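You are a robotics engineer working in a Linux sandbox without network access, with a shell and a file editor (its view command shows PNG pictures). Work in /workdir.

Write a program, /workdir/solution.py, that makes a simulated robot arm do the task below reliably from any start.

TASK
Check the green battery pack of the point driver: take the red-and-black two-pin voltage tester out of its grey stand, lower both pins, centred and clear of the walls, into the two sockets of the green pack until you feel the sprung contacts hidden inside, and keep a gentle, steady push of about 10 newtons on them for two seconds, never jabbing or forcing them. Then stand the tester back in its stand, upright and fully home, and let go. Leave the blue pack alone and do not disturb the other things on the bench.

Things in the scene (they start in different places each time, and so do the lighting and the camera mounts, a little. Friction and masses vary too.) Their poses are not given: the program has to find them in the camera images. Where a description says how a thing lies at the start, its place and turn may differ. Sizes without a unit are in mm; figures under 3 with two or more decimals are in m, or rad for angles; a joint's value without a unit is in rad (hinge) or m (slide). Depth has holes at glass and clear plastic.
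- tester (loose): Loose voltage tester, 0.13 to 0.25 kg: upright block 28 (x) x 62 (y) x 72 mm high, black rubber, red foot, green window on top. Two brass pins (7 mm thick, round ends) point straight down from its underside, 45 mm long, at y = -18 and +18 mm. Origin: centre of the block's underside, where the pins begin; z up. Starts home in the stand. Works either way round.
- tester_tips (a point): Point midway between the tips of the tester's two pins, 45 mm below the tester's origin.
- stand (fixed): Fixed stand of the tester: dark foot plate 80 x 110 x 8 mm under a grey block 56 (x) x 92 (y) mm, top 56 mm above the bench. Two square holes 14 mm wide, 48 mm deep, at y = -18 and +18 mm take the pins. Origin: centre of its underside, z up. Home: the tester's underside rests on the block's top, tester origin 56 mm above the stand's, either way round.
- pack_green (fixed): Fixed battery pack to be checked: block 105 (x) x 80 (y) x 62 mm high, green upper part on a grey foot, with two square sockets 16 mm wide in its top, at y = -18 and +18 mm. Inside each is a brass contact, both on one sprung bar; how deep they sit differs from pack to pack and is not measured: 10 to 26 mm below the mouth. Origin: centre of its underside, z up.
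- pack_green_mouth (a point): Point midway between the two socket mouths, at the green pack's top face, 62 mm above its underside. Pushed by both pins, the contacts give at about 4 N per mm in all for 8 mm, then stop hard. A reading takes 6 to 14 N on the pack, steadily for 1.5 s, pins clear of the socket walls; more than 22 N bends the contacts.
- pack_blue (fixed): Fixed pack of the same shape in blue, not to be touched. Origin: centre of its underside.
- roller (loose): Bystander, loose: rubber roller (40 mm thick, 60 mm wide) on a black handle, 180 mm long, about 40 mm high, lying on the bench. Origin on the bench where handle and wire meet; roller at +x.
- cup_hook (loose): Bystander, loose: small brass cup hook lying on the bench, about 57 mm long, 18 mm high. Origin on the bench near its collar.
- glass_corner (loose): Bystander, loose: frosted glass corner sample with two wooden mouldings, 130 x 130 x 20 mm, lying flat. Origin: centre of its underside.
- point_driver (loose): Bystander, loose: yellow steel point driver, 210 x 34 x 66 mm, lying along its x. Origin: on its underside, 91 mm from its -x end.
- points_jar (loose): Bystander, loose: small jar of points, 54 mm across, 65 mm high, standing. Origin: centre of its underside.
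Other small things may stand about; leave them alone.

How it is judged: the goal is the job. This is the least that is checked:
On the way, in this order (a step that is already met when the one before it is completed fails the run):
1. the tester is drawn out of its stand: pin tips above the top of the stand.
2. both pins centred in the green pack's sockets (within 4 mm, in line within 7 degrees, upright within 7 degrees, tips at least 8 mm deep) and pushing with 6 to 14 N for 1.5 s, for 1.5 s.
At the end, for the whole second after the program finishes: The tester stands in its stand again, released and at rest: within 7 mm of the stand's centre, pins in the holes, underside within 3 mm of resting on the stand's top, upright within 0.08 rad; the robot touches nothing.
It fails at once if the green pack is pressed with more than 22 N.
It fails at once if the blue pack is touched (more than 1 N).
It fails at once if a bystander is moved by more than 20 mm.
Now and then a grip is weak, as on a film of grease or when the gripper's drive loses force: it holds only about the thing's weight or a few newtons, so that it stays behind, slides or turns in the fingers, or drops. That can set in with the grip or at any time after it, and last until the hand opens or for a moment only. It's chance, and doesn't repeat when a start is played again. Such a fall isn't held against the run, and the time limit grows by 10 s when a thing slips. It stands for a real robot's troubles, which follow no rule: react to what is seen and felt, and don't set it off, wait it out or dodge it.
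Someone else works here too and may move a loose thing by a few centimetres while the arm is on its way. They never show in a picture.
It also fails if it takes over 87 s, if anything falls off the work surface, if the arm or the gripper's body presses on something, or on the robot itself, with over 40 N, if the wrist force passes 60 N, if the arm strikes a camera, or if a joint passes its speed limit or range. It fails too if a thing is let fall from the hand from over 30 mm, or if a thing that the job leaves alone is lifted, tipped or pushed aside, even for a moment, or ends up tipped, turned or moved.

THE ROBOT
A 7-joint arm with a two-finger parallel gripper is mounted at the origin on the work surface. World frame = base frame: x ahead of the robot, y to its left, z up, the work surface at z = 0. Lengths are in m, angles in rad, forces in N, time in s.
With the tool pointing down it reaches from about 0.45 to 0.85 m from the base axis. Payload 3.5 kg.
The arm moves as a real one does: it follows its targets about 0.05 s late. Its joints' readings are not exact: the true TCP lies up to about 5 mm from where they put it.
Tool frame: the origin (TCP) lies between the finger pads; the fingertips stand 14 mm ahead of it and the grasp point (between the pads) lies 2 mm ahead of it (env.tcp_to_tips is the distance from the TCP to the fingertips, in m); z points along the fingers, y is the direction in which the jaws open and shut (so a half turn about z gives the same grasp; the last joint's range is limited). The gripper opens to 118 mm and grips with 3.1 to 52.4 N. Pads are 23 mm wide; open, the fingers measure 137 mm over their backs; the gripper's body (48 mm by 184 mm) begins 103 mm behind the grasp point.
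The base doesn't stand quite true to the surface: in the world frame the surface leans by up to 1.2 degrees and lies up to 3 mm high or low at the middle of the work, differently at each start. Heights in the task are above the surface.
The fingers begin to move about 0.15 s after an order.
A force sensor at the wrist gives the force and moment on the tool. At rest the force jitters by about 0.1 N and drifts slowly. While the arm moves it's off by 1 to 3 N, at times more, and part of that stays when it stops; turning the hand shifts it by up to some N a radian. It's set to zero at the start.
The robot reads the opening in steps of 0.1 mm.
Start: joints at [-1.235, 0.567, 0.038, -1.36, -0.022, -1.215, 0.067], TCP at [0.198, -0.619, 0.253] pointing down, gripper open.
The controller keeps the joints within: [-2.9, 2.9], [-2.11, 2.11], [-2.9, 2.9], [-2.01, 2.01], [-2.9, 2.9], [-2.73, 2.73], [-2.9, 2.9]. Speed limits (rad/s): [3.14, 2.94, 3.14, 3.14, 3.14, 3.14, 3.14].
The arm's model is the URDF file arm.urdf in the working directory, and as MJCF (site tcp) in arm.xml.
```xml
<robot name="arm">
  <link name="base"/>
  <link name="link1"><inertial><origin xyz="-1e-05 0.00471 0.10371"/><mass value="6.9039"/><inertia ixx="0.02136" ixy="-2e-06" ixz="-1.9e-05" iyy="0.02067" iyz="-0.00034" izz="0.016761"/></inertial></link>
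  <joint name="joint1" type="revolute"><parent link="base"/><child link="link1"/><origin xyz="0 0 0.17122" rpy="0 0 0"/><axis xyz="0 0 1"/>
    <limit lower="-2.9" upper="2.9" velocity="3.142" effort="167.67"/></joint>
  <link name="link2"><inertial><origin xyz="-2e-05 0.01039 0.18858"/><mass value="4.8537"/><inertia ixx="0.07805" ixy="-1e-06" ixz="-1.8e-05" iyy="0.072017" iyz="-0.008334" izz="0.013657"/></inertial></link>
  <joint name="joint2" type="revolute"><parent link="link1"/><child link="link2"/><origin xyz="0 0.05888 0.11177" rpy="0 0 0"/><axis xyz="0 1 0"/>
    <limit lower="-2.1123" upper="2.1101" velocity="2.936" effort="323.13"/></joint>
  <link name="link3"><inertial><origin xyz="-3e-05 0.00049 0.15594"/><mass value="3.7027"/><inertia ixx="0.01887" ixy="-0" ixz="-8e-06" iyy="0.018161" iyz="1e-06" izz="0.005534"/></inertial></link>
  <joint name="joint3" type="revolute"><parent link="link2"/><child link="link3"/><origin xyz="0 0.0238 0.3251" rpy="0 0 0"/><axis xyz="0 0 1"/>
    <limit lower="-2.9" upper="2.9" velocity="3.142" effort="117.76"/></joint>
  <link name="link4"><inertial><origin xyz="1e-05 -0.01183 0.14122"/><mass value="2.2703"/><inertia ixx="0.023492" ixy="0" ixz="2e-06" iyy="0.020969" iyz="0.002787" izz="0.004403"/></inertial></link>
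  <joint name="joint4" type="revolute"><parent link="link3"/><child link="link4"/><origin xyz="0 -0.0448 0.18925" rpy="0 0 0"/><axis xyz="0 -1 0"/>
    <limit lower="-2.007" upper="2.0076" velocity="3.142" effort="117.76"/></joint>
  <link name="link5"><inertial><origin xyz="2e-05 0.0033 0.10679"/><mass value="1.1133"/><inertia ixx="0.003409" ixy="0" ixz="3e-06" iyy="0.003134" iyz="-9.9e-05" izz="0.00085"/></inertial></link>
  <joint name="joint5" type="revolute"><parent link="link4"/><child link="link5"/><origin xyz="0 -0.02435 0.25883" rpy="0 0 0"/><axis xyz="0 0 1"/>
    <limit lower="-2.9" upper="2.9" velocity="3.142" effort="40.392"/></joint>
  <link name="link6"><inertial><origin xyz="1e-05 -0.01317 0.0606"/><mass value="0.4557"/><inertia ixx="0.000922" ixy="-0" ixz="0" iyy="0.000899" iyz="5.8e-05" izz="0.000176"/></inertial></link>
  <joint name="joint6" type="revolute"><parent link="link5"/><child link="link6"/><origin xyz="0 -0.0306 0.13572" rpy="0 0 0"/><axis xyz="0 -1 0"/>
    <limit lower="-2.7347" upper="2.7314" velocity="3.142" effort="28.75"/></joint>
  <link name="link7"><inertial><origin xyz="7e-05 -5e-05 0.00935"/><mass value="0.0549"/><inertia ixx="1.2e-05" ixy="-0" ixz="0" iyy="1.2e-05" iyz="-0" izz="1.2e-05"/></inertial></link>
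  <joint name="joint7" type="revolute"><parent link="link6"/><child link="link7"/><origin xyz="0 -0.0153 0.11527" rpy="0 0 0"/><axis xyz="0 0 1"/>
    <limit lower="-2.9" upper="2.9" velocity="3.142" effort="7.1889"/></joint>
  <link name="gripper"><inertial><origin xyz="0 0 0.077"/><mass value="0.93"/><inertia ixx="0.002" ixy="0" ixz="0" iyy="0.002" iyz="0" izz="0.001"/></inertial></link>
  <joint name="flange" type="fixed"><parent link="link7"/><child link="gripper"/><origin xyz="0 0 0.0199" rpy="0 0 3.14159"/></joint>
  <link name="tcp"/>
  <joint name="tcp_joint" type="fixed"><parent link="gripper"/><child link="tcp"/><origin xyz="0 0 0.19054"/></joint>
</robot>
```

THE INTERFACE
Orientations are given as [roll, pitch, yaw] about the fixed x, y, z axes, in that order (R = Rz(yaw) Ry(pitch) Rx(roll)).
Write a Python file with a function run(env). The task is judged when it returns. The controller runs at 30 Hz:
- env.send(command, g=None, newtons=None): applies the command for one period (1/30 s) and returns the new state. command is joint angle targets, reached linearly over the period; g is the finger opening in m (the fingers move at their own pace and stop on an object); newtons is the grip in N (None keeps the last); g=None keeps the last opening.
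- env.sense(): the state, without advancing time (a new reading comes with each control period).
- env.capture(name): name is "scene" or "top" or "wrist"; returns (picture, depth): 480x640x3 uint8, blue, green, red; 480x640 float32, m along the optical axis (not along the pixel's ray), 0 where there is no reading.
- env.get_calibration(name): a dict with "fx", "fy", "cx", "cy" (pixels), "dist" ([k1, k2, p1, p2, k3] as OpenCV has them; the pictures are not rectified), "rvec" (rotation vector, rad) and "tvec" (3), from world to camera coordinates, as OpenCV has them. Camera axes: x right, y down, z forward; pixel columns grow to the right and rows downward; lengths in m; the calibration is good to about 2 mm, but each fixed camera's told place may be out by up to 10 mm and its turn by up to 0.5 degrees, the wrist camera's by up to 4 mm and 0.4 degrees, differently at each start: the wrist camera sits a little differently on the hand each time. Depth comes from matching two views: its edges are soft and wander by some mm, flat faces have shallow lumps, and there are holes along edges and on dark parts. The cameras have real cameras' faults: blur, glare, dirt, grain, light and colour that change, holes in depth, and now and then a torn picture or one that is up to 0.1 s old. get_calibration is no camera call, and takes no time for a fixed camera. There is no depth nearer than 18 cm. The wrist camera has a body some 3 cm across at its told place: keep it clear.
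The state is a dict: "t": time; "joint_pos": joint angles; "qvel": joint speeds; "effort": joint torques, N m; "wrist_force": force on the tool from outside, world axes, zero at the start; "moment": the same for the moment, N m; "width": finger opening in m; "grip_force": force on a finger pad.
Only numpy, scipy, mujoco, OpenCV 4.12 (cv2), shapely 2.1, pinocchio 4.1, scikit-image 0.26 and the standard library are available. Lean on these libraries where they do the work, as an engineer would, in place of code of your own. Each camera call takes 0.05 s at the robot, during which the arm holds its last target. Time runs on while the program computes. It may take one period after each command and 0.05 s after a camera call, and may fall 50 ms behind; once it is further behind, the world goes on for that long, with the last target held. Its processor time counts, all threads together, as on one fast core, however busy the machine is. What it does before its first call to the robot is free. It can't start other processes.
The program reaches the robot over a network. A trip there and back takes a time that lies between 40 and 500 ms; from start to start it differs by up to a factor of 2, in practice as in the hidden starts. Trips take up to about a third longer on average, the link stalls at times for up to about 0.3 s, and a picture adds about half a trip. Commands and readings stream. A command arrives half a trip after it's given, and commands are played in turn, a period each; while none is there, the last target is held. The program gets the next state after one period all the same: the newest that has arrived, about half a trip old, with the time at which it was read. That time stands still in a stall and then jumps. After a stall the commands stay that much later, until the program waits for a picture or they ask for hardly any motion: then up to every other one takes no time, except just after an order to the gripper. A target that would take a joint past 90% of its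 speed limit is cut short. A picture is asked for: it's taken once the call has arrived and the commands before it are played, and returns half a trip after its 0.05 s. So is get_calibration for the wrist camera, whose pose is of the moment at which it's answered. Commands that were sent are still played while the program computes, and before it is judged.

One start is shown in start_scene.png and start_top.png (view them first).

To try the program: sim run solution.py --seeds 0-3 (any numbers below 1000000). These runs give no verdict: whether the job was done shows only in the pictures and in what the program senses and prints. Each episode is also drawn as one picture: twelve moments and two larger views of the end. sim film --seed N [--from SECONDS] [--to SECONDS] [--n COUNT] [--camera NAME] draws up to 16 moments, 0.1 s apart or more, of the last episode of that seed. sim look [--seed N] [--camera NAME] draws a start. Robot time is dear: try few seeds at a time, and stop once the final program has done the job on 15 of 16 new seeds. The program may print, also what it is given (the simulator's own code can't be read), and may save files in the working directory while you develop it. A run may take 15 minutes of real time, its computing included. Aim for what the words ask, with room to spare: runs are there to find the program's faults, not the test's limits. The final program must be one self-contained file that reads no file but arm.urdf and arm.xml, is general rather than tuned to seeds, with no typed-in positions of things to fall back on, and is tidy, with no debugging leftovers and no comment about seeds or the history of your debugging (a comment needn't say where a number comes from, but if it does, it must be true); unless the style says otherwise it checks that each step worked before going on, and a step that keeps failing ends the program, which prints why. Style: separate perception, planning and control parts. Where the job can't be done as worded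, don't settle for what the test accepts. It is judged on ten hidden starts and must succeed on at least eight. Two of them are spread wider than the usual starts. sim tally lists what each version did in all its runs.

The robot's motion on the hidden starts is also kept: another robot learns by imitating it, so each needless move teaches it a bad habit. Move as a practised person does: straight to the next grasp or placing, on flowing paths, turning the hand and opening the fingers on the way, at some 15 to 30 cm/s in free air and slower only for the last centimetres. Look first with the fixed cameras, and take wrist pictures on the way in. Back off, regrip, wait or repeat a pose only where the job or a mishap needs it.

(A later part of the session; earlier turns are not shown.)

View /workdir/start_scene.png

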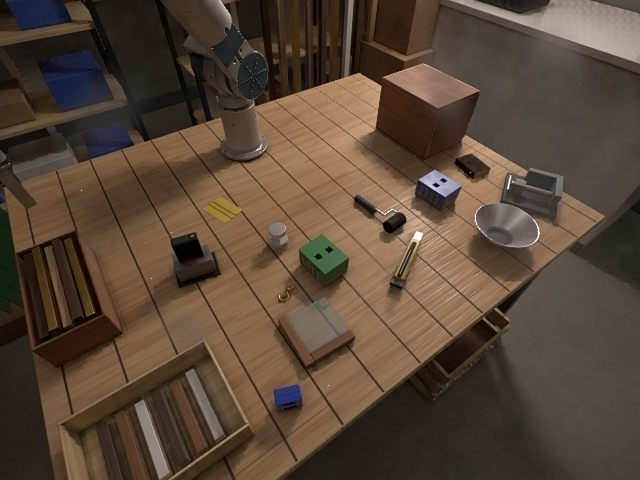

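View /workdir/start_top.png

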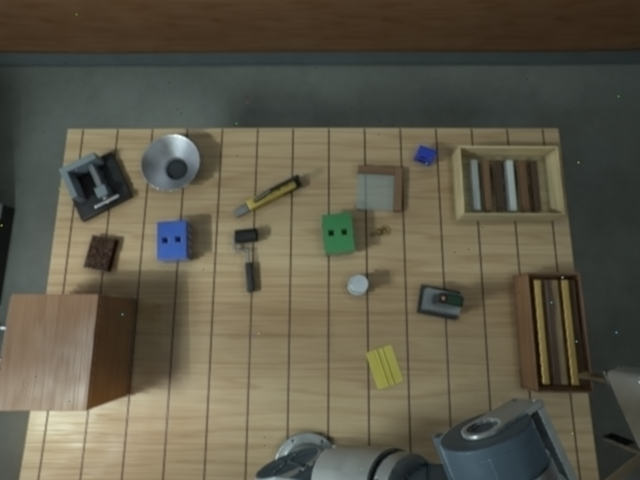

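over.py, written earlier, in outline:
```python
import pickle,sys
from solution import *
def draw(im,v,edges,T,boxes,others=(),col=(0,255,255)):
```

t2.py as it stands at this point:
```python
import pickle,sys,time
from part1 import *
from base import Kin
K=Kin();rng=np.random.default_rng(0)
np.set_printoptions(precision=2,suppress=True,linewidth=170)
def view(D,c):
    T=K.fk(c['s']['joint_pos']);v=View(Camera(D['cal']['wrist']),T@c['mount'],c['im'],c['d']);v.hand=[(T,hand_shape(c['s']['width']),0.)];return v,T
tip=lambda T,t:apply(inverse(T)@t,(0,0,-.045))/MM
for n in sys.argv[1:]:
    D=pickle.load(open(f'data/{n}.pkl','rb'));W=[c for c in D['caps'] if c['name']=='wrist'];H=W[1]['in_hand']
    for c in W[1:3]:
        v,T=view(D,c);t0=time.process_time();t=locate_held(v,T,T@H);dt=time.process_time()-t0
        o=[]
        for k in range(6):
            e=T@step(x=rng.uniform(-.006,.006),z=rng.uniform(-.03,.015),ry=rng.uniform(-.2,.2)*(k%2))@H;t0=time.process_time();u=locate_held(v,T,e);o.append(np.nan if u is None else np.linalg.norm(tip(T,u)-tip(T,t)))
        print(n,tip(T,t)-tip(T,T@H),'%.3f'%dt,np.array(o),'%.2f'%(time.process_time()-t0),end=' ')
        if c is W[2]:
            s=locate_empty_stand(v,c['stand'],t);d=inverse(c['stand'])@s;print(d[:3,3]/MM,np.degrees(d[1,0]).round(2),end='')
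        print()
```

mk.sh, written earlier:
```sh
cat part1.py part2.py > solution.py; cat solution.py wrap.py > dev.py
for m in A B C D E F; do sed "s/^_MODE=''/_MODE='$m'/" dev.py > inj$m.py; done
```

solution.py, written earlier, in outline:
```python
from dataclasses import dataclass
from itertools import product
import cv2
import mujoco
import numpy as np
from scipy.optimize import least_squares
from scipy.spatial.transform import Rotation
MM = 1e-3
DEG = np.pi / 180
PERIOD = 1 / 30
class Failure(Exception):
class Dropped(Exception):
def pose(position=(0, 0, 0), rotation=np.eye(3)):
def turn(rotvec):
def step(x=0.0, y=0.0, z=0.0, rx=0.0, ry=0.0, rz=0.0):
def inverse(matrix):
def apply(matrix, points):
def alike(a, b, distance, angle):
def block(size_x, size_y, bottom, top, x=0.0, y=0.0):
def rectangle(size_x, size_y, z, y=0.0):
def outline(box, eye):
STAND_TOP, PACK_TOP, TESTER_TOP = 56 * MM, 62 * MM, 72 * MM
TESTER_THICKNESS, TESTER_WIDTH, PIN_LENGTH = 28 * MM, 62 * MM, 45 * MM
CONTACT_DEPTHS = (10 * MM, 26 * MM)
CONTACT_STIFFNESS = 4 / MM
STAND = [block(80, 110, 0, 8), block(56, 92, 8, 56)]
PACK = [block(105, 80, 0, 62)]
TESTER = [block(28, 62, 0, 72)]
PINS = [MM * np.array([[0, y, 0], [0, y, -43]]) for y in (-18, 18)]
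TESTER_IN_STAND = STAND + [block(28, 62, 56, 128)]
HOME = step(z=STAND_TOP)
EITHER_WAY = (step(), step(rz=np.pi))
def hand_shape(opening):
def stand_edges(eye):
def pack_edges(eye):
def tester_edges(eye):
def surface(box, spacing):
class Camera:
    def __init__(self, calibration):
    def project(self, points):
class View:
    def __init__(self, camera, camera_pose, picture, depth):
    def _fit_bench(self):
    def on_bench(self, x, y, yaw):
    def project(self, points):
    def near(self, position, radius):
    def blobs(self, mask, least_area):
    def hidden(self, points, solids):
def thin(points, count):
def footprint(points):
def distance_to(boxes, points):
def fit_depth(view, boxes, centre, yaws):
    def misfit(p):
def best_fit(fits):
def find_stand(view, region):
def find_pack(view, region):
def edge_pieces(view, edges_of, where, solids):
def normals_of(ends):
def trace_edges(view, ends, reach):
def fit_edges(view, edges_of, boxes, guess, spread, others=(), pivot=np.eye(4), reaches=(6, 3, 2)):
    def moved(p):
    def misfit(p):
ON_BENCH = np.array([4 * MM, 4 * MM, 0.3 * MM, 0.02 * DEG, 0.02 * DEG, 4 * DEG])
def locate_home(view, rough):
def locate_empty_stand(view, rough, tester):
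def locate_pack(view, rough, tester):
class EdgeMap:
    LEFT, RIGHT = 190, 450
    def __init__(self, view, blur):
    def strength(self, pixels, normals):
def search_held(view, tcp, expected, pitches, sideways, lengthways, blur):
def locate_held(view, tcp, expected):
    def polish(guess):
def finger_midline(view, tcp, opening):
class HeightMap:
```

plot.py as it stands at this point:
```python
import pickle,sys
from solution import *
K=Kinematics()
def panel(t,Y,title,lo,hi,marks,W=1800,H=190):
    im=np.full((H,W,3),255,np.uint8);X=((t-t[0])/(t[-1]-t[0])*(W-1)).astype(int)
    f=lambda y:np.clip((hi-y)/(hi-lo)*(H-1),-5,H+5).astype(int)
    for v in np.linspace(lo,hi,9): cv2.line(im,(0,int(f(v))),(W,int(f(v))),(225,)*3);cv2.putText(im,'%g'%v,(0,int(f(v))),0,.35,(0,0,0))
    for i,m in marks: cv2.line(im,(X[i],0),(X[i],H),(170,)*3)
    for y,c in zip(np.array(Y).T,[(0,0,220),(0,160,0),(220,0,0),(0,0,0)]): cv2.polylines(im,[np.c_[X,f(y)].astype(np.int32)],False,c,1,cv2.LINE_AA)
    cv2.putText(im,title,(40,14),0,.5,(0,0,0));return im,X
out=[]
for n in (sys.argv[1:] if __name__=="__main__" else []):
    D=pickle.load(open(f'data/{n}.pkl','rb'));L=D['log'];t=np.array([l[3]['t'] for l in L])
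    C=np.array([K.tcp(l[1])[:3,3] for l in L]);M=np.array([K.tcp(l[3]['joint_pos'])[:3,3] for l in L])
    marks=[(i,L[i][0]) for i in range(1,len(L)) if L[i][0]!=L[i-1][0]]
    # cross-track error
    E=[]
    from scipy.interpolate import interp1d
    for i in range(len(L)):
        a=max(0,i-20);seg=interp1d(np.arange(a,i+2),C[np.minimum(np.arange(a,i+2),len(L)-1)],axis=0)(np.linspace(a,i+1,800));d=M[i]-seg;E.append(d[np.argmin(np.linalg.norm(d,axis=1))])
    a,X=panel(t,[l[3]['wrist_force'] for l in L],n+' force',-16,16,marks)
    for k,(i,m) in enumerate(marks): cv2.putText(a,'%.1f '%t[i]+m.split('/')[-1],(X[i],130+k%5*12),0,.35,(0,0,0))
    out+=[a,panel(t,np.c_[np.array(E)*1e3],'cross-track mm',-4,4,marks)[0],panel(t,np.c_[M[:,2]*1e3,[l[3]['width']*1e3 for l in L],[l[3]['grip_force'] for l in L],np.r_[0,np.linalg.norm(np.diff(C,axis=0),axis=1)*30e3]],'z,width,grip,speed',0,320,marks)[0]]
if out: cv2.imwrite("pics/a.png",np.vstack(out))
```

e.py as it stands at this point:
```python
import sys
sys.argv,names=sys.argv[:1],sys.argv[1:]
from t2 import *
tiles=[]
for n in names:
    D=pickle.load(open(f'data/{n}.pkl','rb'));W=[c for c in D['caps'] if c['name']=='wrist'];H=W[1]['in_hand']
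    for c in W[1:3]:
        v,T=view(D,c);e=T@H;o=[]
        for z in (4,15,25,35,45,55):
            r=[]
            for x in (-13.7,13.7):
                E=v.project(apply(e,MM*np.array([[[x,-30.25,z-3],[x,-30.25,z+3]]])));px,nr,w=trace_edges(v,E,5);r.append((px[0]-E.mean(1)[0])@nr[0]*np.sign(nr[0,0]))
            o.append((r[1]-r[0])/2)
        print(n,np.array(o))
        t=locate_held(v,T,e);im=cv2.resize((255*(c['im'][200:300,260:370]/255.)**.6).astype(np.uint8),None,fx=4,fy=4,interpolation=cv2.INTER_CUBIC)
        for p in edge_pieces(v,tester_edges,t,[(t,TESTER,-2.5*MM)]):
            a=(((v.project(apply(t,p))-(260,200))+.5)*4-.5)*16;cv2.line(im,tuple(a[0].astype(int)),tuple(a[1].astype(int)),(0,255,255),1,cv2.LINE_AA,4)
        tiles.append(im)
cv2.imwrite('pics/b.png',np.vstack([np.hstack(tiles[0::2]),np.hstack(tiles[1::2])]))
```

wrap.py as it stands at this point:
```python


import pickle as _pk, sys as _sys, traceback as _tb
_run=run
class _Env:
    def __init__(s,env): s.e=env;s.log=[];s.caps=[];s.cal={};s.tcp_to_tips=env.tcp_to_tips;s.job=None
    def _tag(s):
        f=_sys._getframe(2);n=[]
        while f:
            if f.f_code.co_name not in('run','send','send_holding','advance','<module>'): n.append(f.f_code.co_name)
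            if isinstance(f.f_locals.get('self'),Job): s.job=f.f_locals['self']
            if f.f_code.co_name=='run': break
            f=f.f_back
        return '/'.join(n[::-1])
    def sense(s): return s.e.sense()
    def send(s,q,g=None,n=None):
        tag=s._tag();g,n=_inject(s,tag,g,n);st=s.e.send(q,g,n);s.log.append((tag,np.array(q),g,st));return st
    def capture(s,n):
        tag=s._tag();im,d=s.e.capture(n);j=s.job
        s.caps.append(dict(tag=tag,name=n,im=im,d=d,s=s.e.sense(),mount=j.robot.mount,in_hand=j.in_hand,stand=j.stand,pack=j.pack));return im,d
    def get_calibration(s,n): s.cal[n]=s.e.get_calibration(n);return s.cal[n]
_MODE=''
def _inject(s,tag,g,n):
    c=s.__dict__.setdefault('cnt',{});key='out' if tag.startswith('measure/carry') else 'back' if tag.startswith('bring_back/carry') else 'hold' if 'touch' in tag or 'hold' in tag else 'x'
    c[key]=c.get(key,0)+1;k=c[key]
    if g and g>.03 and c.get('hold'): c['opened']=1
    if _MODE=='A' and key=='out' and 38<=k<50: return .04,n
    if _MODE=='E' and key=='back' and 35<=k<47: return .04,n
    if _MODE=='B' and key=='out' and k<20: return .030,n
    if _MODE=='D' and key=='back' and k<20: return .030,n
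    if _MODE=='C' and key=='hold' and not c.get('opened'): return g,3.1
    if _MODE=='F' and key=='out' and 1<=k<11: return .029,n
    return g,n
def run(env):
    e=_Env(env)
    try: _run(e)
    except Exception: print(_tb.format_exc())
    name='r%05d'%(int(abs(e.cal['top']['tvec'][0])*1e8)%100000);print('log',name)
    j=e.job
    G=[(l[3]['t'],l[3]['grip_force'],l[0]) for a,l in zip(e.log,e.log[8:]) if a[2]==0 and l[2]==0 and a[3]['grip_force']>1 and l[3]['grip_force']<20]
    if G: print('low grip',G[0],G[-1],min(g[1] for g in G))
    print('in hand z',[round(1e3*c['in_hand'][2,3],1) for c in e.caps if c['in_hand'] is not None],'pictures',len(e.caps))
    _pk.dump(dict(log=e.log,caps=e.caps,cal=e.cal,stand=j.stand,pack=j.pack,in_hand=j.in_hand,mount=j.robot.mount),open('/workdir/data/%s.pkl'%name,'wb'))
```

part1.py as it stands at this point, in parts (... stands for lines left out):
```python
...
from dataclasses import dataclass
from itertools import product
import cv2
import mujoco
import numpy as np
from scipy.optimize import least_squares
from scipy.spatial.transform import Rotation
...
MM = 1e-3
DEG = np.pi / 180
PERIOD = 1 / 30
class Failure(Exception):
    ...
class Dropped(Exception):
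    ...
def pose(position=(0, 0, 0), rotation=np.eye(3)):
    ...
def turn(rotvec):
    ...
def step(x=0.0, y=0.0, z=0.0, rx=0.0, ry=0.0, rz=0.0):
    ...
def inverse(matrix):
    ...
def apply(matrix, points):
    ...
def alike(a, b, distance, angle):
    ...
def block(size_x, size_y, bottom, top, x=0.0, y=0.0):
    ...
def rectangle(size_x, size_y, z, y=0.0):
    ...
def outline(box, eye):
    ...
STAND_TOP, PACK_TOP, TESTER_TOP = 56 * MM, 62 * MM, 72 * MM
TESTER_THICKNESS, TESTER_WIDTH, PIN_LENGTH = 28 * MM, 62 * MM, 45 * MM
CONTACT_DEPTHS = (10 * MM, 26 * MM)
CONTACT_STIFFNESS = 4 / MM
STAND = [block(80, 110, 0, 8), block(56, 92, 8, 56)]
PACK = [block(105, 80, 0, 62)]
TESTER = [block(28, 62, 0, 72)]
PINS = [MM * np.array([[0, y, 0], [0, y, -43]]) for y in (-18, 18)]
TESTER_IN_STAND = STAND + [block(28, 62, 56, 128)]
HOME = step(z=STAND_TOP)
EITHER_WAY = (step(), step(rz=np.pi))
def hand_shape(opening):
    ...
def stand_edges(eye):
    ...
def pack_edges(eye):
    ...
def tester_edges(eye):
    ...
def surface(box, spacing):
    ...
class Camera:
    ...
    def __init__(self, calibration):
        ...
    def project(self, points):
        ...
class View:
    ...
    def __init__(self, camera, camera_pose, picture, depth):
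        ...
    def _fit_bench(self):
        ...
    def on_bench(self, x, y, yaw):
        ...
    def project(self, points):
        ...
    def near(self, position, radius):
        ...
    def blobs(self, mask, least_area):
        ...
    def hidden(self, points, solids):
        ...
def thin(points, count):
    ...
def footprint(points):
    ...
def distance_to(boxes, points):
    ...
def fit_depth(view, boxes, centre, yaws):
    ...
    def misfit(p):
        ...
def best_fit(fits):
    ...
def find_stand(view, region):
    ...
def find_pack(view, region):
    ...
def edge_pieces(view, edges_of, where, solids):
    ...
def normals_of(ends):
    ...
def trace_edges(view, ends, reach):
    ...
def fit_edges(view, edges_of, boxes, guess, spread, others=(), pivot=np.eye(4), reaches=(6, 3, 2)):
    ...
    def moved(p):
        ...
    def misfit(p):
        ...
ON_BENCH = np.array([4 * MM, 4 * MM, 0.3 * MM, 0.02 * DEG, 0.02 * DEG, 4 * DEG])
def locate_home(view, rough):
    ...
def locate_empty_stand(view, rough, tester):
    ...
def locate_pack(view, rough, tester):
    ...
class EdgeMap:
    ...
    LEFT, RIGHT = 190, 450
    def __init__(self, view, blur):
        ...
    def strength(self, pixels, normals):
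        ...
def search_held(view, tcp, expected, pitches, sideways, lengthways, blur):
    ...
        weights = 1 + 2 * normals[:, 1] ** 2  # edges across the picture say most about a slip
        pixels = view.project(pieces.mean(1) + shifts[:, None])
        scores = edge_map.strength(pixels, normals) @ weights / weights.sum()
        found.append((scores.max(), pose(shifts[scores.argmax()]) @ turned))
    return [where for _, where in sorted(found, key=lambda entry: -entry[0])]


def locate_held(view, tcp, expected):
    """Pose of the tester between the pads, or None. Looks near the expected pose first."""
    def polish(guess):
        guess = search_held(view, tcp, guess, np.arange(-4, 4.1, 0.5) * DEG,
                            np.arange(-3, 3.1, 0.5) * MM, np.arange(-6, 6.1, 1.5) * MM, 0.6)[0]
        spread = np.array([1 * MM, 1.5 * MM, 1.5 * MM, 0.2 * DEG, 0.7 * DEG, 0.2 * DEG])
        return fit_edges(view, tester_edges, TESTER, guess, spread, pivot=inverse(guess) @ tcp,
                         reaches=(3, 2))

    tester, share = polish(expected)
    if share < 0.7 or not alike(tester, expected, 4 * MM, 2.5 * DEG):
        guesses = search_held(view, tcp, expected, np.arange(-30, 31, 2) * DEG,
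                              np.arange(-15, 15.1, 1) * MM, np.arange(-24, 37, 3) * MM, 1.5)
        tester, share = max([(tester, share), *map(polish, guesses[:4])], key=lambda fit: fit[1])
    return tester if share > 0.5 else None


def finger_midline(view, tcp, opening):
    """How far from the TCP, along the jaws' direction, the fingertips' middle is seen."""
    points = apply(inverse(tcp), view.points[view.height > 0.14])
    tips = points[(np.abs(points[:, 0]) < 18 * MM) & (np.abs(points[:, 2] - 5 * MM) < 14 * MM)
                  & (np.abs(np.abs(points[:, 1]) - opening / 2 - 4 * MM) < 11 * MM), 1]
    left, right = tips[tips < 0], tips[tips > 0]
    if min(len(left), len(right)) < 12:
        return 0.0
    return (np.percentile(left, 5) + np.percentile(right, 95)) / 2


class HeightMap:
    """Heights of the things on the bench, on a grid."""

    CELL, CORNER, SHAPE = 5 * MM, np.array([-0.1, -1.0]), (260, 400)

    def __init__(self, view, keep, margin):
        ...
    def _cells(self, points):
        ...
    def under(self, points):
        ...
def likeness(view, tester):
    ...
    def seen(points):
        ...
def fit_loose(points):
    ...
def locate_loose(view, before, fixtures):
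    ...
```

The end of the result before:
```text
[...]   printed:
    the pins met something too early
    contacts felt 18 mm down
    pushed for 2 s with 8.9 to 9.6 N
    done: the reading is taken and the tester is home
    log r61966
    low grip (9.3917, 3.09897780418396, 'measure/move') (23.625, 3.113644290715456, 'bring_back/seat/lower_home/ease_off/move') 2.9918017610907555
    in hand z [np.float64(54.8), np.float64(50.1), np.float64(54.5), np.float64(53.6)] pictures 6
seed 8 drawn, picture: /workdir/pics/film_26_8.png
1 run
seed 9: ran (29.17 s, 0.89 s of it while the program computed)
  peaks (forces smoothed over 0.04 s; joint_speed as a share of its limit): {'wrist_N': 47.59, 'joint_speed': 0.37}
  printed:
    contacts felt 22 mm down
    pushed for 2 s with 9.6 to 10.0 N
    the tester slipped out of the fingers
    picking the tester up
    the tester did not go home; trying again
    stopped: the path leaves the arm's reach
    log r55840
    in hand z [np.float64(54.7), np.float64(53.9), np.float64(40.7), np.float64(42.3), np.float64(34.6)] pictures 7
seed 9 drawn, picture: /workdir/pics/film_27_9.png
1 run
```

```bash
cd /workdir; sed -i "s/round(1e3\*c\['in_hand'\]\[2,3\],1)/float(round(1e3*c['in_hand'][2,3],1))/" wrap.py; cat > sheet.py <<'E'
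import pickle,sys
from solution import *
T=[]
for n in sys.argv[1:]:
    n,_,sel=n.partition(':');D=pickle.load(open(f'data/{n}.pkl','rb'))
    for i,c in enumerate(D['caps']):
        if c['name']=='wrist' and (not sel or str(i) in sel.split(',')):
            im=(255*(c['im']/255.)**.75).astype(np.uint8);cv2.putText(im,f"{n} {i} {c['s']['t']:.1f} {c['tag']}",(5,20),0,.55,(0,255,255),2);T.append(cv2.resize(im,(480,360),interpolation=cv2.INTER_AREA))
T+=[T[0]*0]*(-len(T)%4)
cv2.imwrite('pics/b.png',np.vstack([np.hstack(T[i:i+4]) for i in range(0,len(T),4)]))
E
python sheet.py r50673:2,3 r92024:2,4 r00241:2,3,4,5,6,7,8,9 r55840:3,4,5,6 r35439:2,5,6; python plot.py r61966 r55840
```

View /workdir/pics/b.png

View /workdir/pics/a.png

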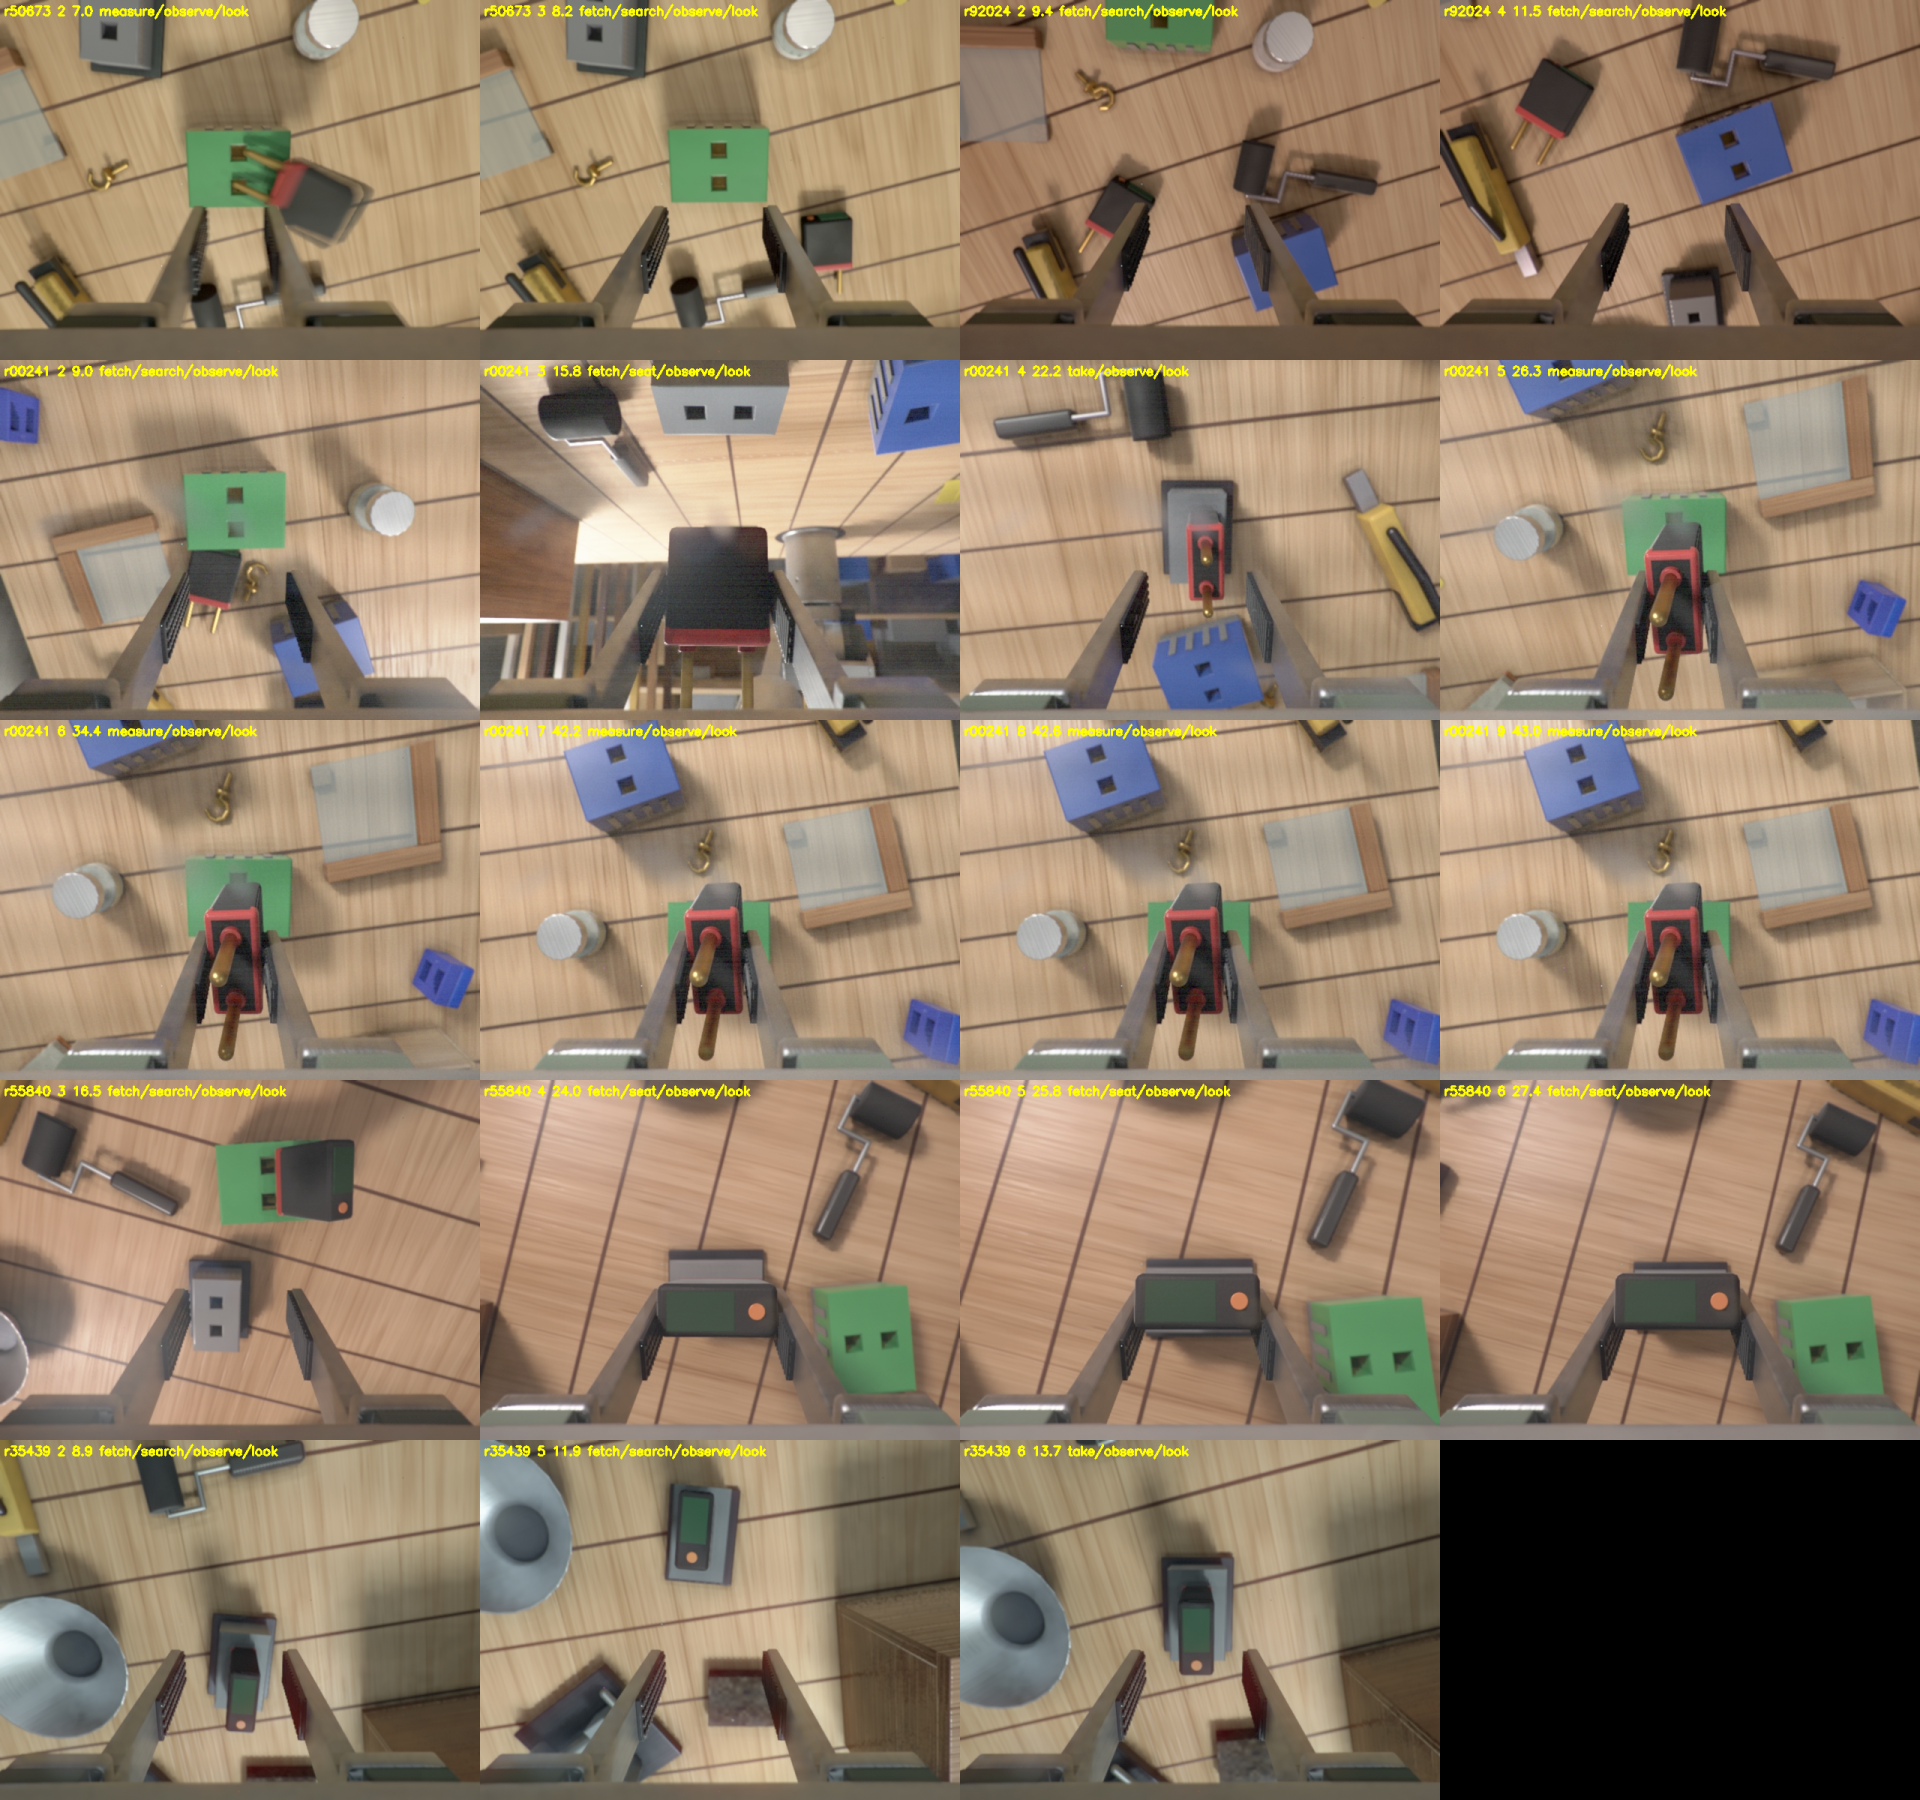

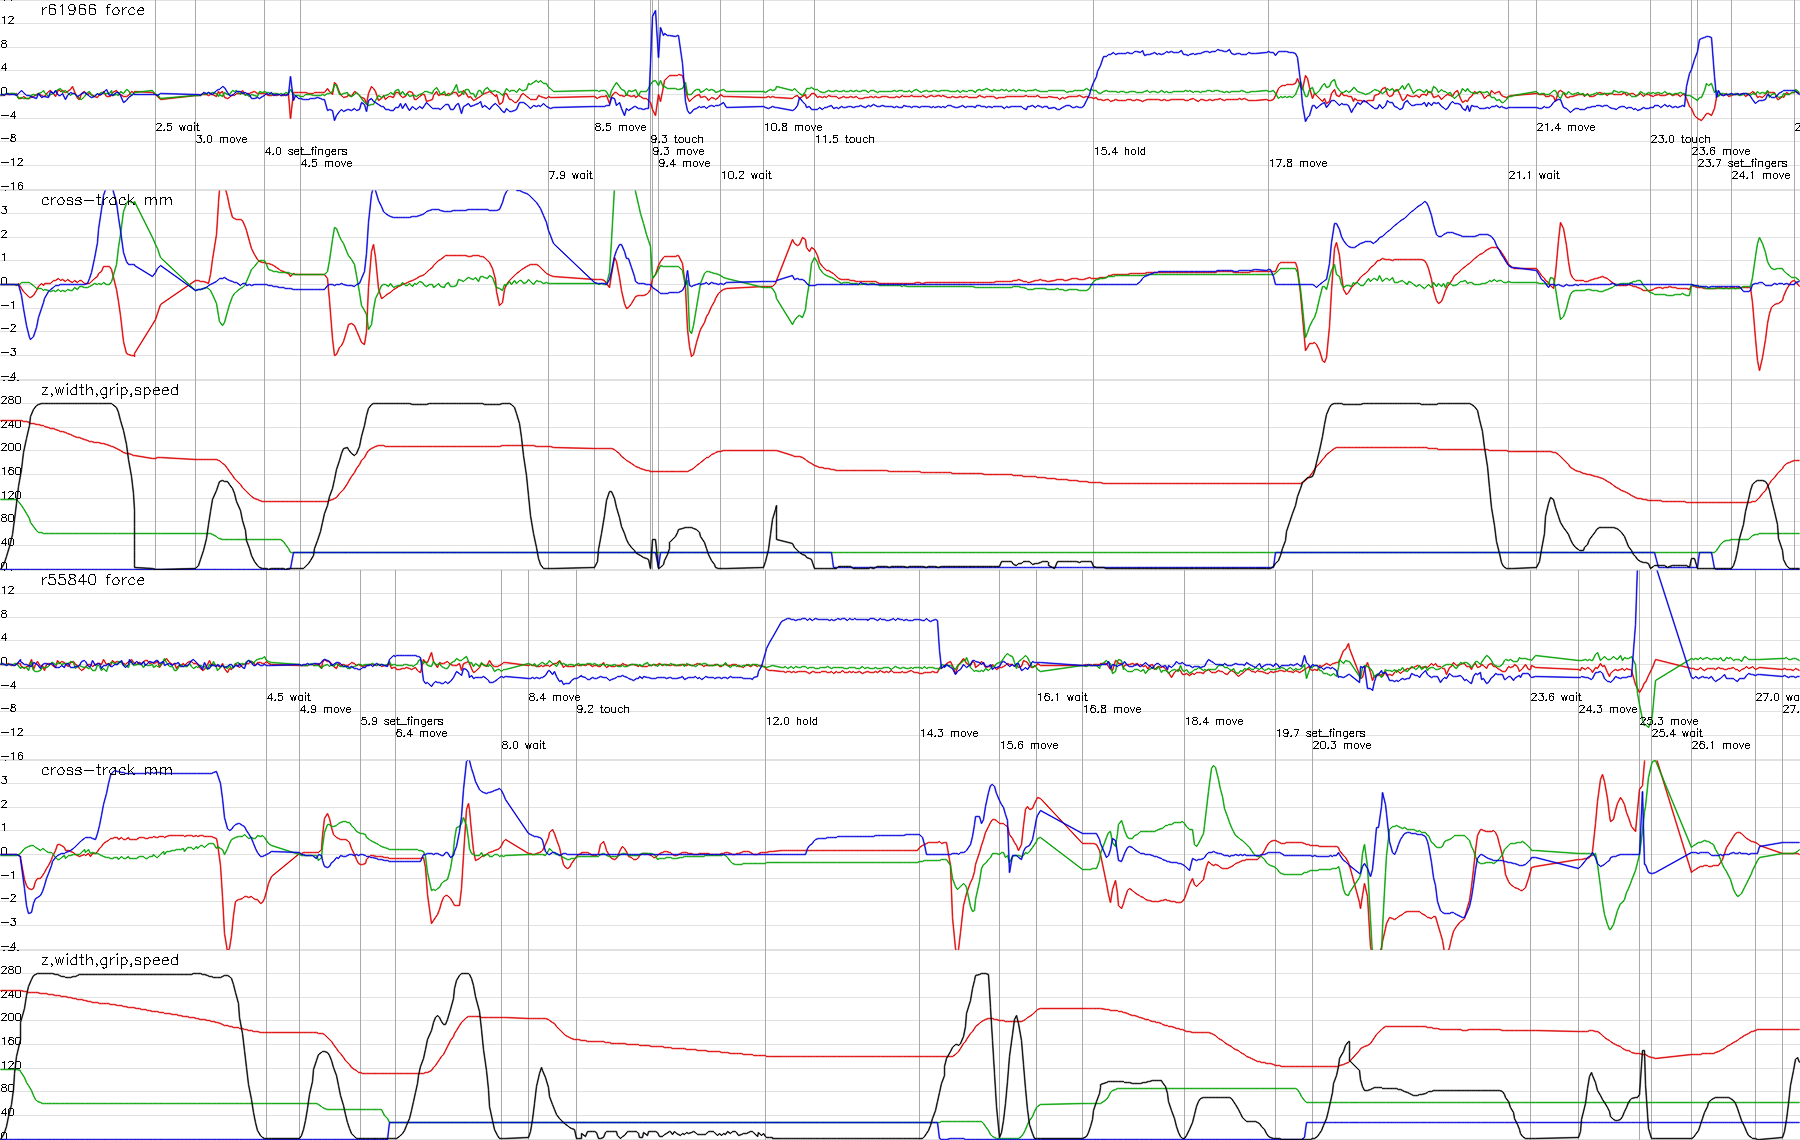

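```bash
cd /workdir; cat > e.py <<'E'
import sys
from over import *
np.set_printoptions(precision=2,suppress=True,linewidth=170)
D=pickle.load(open('data/r61966.pkl','rb'));c=D['caps'][2];v,T=view(D,c);e=T@c['in_hand']
def rel(t): d=inverse(e)@t;return (apply(d,(0,0,-.045))/MM+(0,0,45)),cv2.Rodrigues(d[:3,:3])[0].ravel()/DEG
g=search_held(v,T,e,np.arange(-4,4.1,.5)*DEG,np.arange(-3,3.1,.5)*MM,np.arange(-6,6.1,1.5)*MM,.6)
spread = np.array([1 * MM, 1.5 * MM, 1.5 * MM, 0.2 * DEG, 0.7 * DEG, 0.2 * DEG])
ims=[]
for x in [e]+g[:3]+[locate_held(v,T,e)]:
    t,s=fit_edges(v,tester_edges,TESTER,x,spread,pivot=inverse(x)@T,reaches=(3,2));print(*rel(x),*rel(t),s)
    im=cv2.resize((255*(c['im'][110:450,190:450]/255.)**.7).astype(np.uint8),None,fx=1.8,fy=1.8,interpolation=cv2.INTER_CUBIC);draw(im,v,tester_edges,t,TESTER);ims.append(im)
cv2.imwrite('pics/b.png',np.hstack([ims[0],ims[1],ims[-1]]))
E
python e.py
```

View /workdir/pics/b.png

```text
[-0. -0. -0.] [0. 0. 0.] [ 0.98  0.13 -0.06] [-0.32  0.   -0.01] 0.9512195121951219
[ 0.   -9.46  4.76] [-4. -0. -0.] [  0.72 -10.26   4.82] [-4.33  0.02 -0.02] 0.7804878048780488
[-0.  -0.   1.5] [0. 0. 0.] [0.97 0.08 0.04] [-0.31  0.   -0.01] 0.9512195121951219
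[-0.    0.87  1.5 ] [0.5 0.  0. ] [0.95 0.21 0.02] [-0.25  0.01 -0.02] 0.975609756097561
[  0.72 -10.26   4.82] [-4.33  0.02 -0.02] [  0.9  -10.46   5.1 ] [-4.37  0.03  0.08] 0.7073170731707317
```

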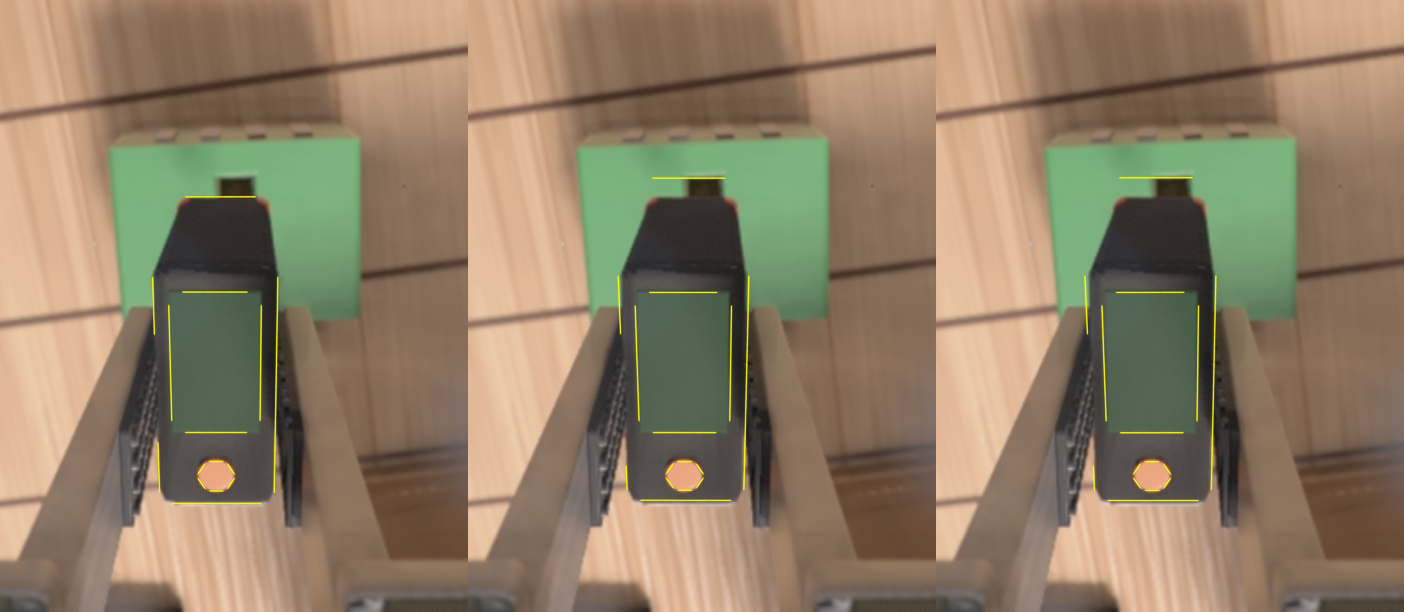

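```bash
cd /workdir; python - <<'E'
s=open('part1.py').read()
a=s.index('def locate_held');b=s.index('def finger_midline')
s=s[:a]+'''def locate_held(view, tcp, expected):
    """Pose of the tester between the pads, or None.

    The expected pose stands unless a slid or turned one matches clearly more edges.
    """
    def polish(guess):
        spread = np.array([1 * MM, 1.5 * MM, 1.5 * MM, 0.2 * DEG, 0.7 * DEG, 0.2 * DEG])
        return fit_edges(view, tester_edges, TESTER, guess, spread, pivot=inverse(guess) @ tcp,
                         reaches=(4, 2))

    def nearby(guess, count):
        guesses = search_held(view, tcp, guess, np.arange(-5, 5.1, 1) * DEG,
                              np.arange(-3, 3.1, 0.5) * MM, np.arange(-6, 6.1, 1.5) * MM, 0.6)
        return [polish(guess) for guess in guesses[:count]]

    unmoved, share = polish(expected)
    fits = [(unmoved, share + 0.04)]
    if share < 0.93:
        fits += nearby(unmoved, 3)
    if max(share for _, share in fits) < 0.8:
        centred = tcp @ step(y=(inverse(tcp) @ (unmoved - expected))[1, 3]) @ inverse(tcp) @ expected
        for guess in search_held(view, tcp, centred, np.arange(-30, 31, 3) * DEG,
                                 np.arange(-15, 15.1, 1) * MM, np.arange(-24, 37, 3) * MM, 1.5)[:3]:
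            fits += nearby(guess, 3)
    tester, share = max(fits, key=lambda fit: fit[1])
    return tester if share > 0.6 else None


'''+s[b:]
open('part1.py','w').write(s)
E
sh mk.sh; OMP_NUM_THREADS=1 python t2.py r92610 r75443 r00622 r64891 r61966
cat > lo.py <<'E'
import sys,time
from over import *
import solution as S
np.set_printoptions(precision=2,suppress=True,linewidth=170)
def load(n,i):
    D=pickle.load(open(f'data/{n}.pkl','rb'));c0=D['caps'][0];C=Camera(D['cal']['top']);v0=View(C,C.pose,c0['im'],c0['d'])
    st=[c for c in D['caps'] if c['stand'] is not None][0]['stand'];before=HeightMap(v0,~v0.near(st[:3,3],.07),.015)
    c=D['caps'][i];v,T=view(D,c);return D,c,v,T,before
if __name__=='__main__':
  ims=[]
  for a in sys.argv[1:]:
    n,i=a.split(':');D,c,v,T,before=load(n,int(i));t0=time.process_time()
    rec=[];ol=S.likeness
    def lk(vv,w): r=ol(vv,w);rec.append(r);return r
    S.likeness=lk
    t=locate_loose(v,before,[(c['stand'],STAND,0.),(c['pack'],PACK,0.)]);S.likeness=ol
    print(a,'%.2f'%(time.process_time()-t0),np.array(rec[-8:]),None if t is None else (t[:3,3],t[:3,2]))
    im=(255*(c['im']/255.)**.7).astype(np.uint8);h=cv2.applyColorMap(np.clip(v.height/.14*255,0,255).astype(np.uint8),cv2.COLORMAP_TURBO);h[~v.valid]=0;h=cv2.resize(h,(640,480),interpolation=0)
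    if t is not None:
        for p in list(edge_pieces(v,tester_edges,t,[(t,TESTER,-2.5*MM)]))+PINS:
            q=v.project(apply(t,p))*16;cv2.line(im,tuple(q[0].astype(int)),tuple(q[1].astype(int)),(0,255,255),1,cv2.LINE_AA,4)
    cv2.putText(im,a,(5,20),0,.6,(0,255,255),2);ims+=[im,h] if len(sys.argv)<8 else [im]
  ims+=[ims[0]*0]*(-len(ims)%4)
  cv2.imwrite('pics/b.png',cv2.resize(np.vstack([np.hstack(ims[i:i+4]) for i in range(0,len(ims),4)]),None,fx=.78,fy=.78,interpolation=cv2.INTER_AREA))
E
OMP_NUM_THREADS=1 python lo.py r50673:3 r92024:2 r92024:4 r00241:2 r55840:3 r35439:2
```

View /workdir/pics/b.png

```text
r92610 [-1.32 -0.1   2.11] 0.134 [0.51 0.75 0.64 0.9  0.26 0.51] 0.04 
r92610 [-1.46 -0.04  0.9 ] 0.007 [2.3  2.1  3.63 1.65 1.9  0.16] 0.05 [-0.05 -0.1  -0.17] -0.13
r75443 [-0.35 -0.58  0.74] 0.041 [0.16 0.09 0.32 0.37 0.03 0.25] 0.22 
r75443 [-0.24 -0.62 -0.07] 0.039 [0.27 0.16 0.3  0.42 0.98 0.14] 0.26 [0.35 0.25 0.41] -0.24
r00622 [ 0.6  -0.15 -1.88] 0.042 [0.21 0.27 0.44 0.39 0.61 0.14] 0.24 
r00622 [ 0.49 -0.13 -1.91] 0.039 [0.3  0.15 0.26 0.37 0.16 0.27] 0.25 [-0.57  0.42  1.33] -0.04
r64891 [ 0.1  -0.05  0.32] 0.007 [0.27 0.19 0.91 0.22 0.37 0.82] 0.25 
r64891 [ 0.25 -0.   -0.04] 0.044 [0.06 0.16 1.36 0.06 2.22 1.36] 0.22 [-0.14  0.02  0.31] -0.44
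r61966 [-0.11 -0.98  0.05] 0.007 [ 0.54 11.96  0.08 12.44  3.27  0.14] 0.23 
r61966 [ 0.33 -1.08 -0.16] 0.007 [0.11 0.14 0.35 0.09 0.11 0.14] 0.23 r50673:3 0.35 [1.34 1.1  1.34 1.1  1.32 1.1  1.33 1.1 ] (array([0.43, 0.14, 0.02]), array([-0.14, -0.99,  0.02]))
r92024:2 0.28 [0.35 0.31 0.34 0.31 0.26 0.29 0.16 0.22] None
r92024:4 0.45 [0.83 0.89 0.74 0.81 0.86 0.92 0.48 0.62] (array([0.68, 0.  , 0.01]), array([-0.79, -0.62, -0.01]))
r00241:2 0.26 [0.75 0.83 0.82 0.82 0.81 0.81 0.83 0.68] (array([ 0.66, -0.14,  0.02]), array([0.39, 0.92, 0.01]))
r55840:3 0.27 [0.97 0.96 0.93 0.96 0.91 0.93 0.92 0.91] (array([0.49, 0.07, 0.09]), array([-0.43, -0.13,  0.89]))
r35439:2 0.33 [-0.39 -0.41 -0.35 -0.38 -0.32 -0.33 -0.21 -0.2 ] None
Traceback (most recent call last):
  File "/workdir/t2.py", line 18, in <module>
    s=locate_empty_stand(v,c['stand'],t);d=inverse(c['stand'])@s;print(d[:3,3]/MM,np.degrees(d[1,0]).round(2),end='')
                                           ~~~~~~~~~~~~~~~~~~~^~
ValueError: matmul: Input operand 1 does not have enough dimensions (has 0, gufunc core with signature (n?,k),(k,m?)->(n?,m?) requires 1)
```

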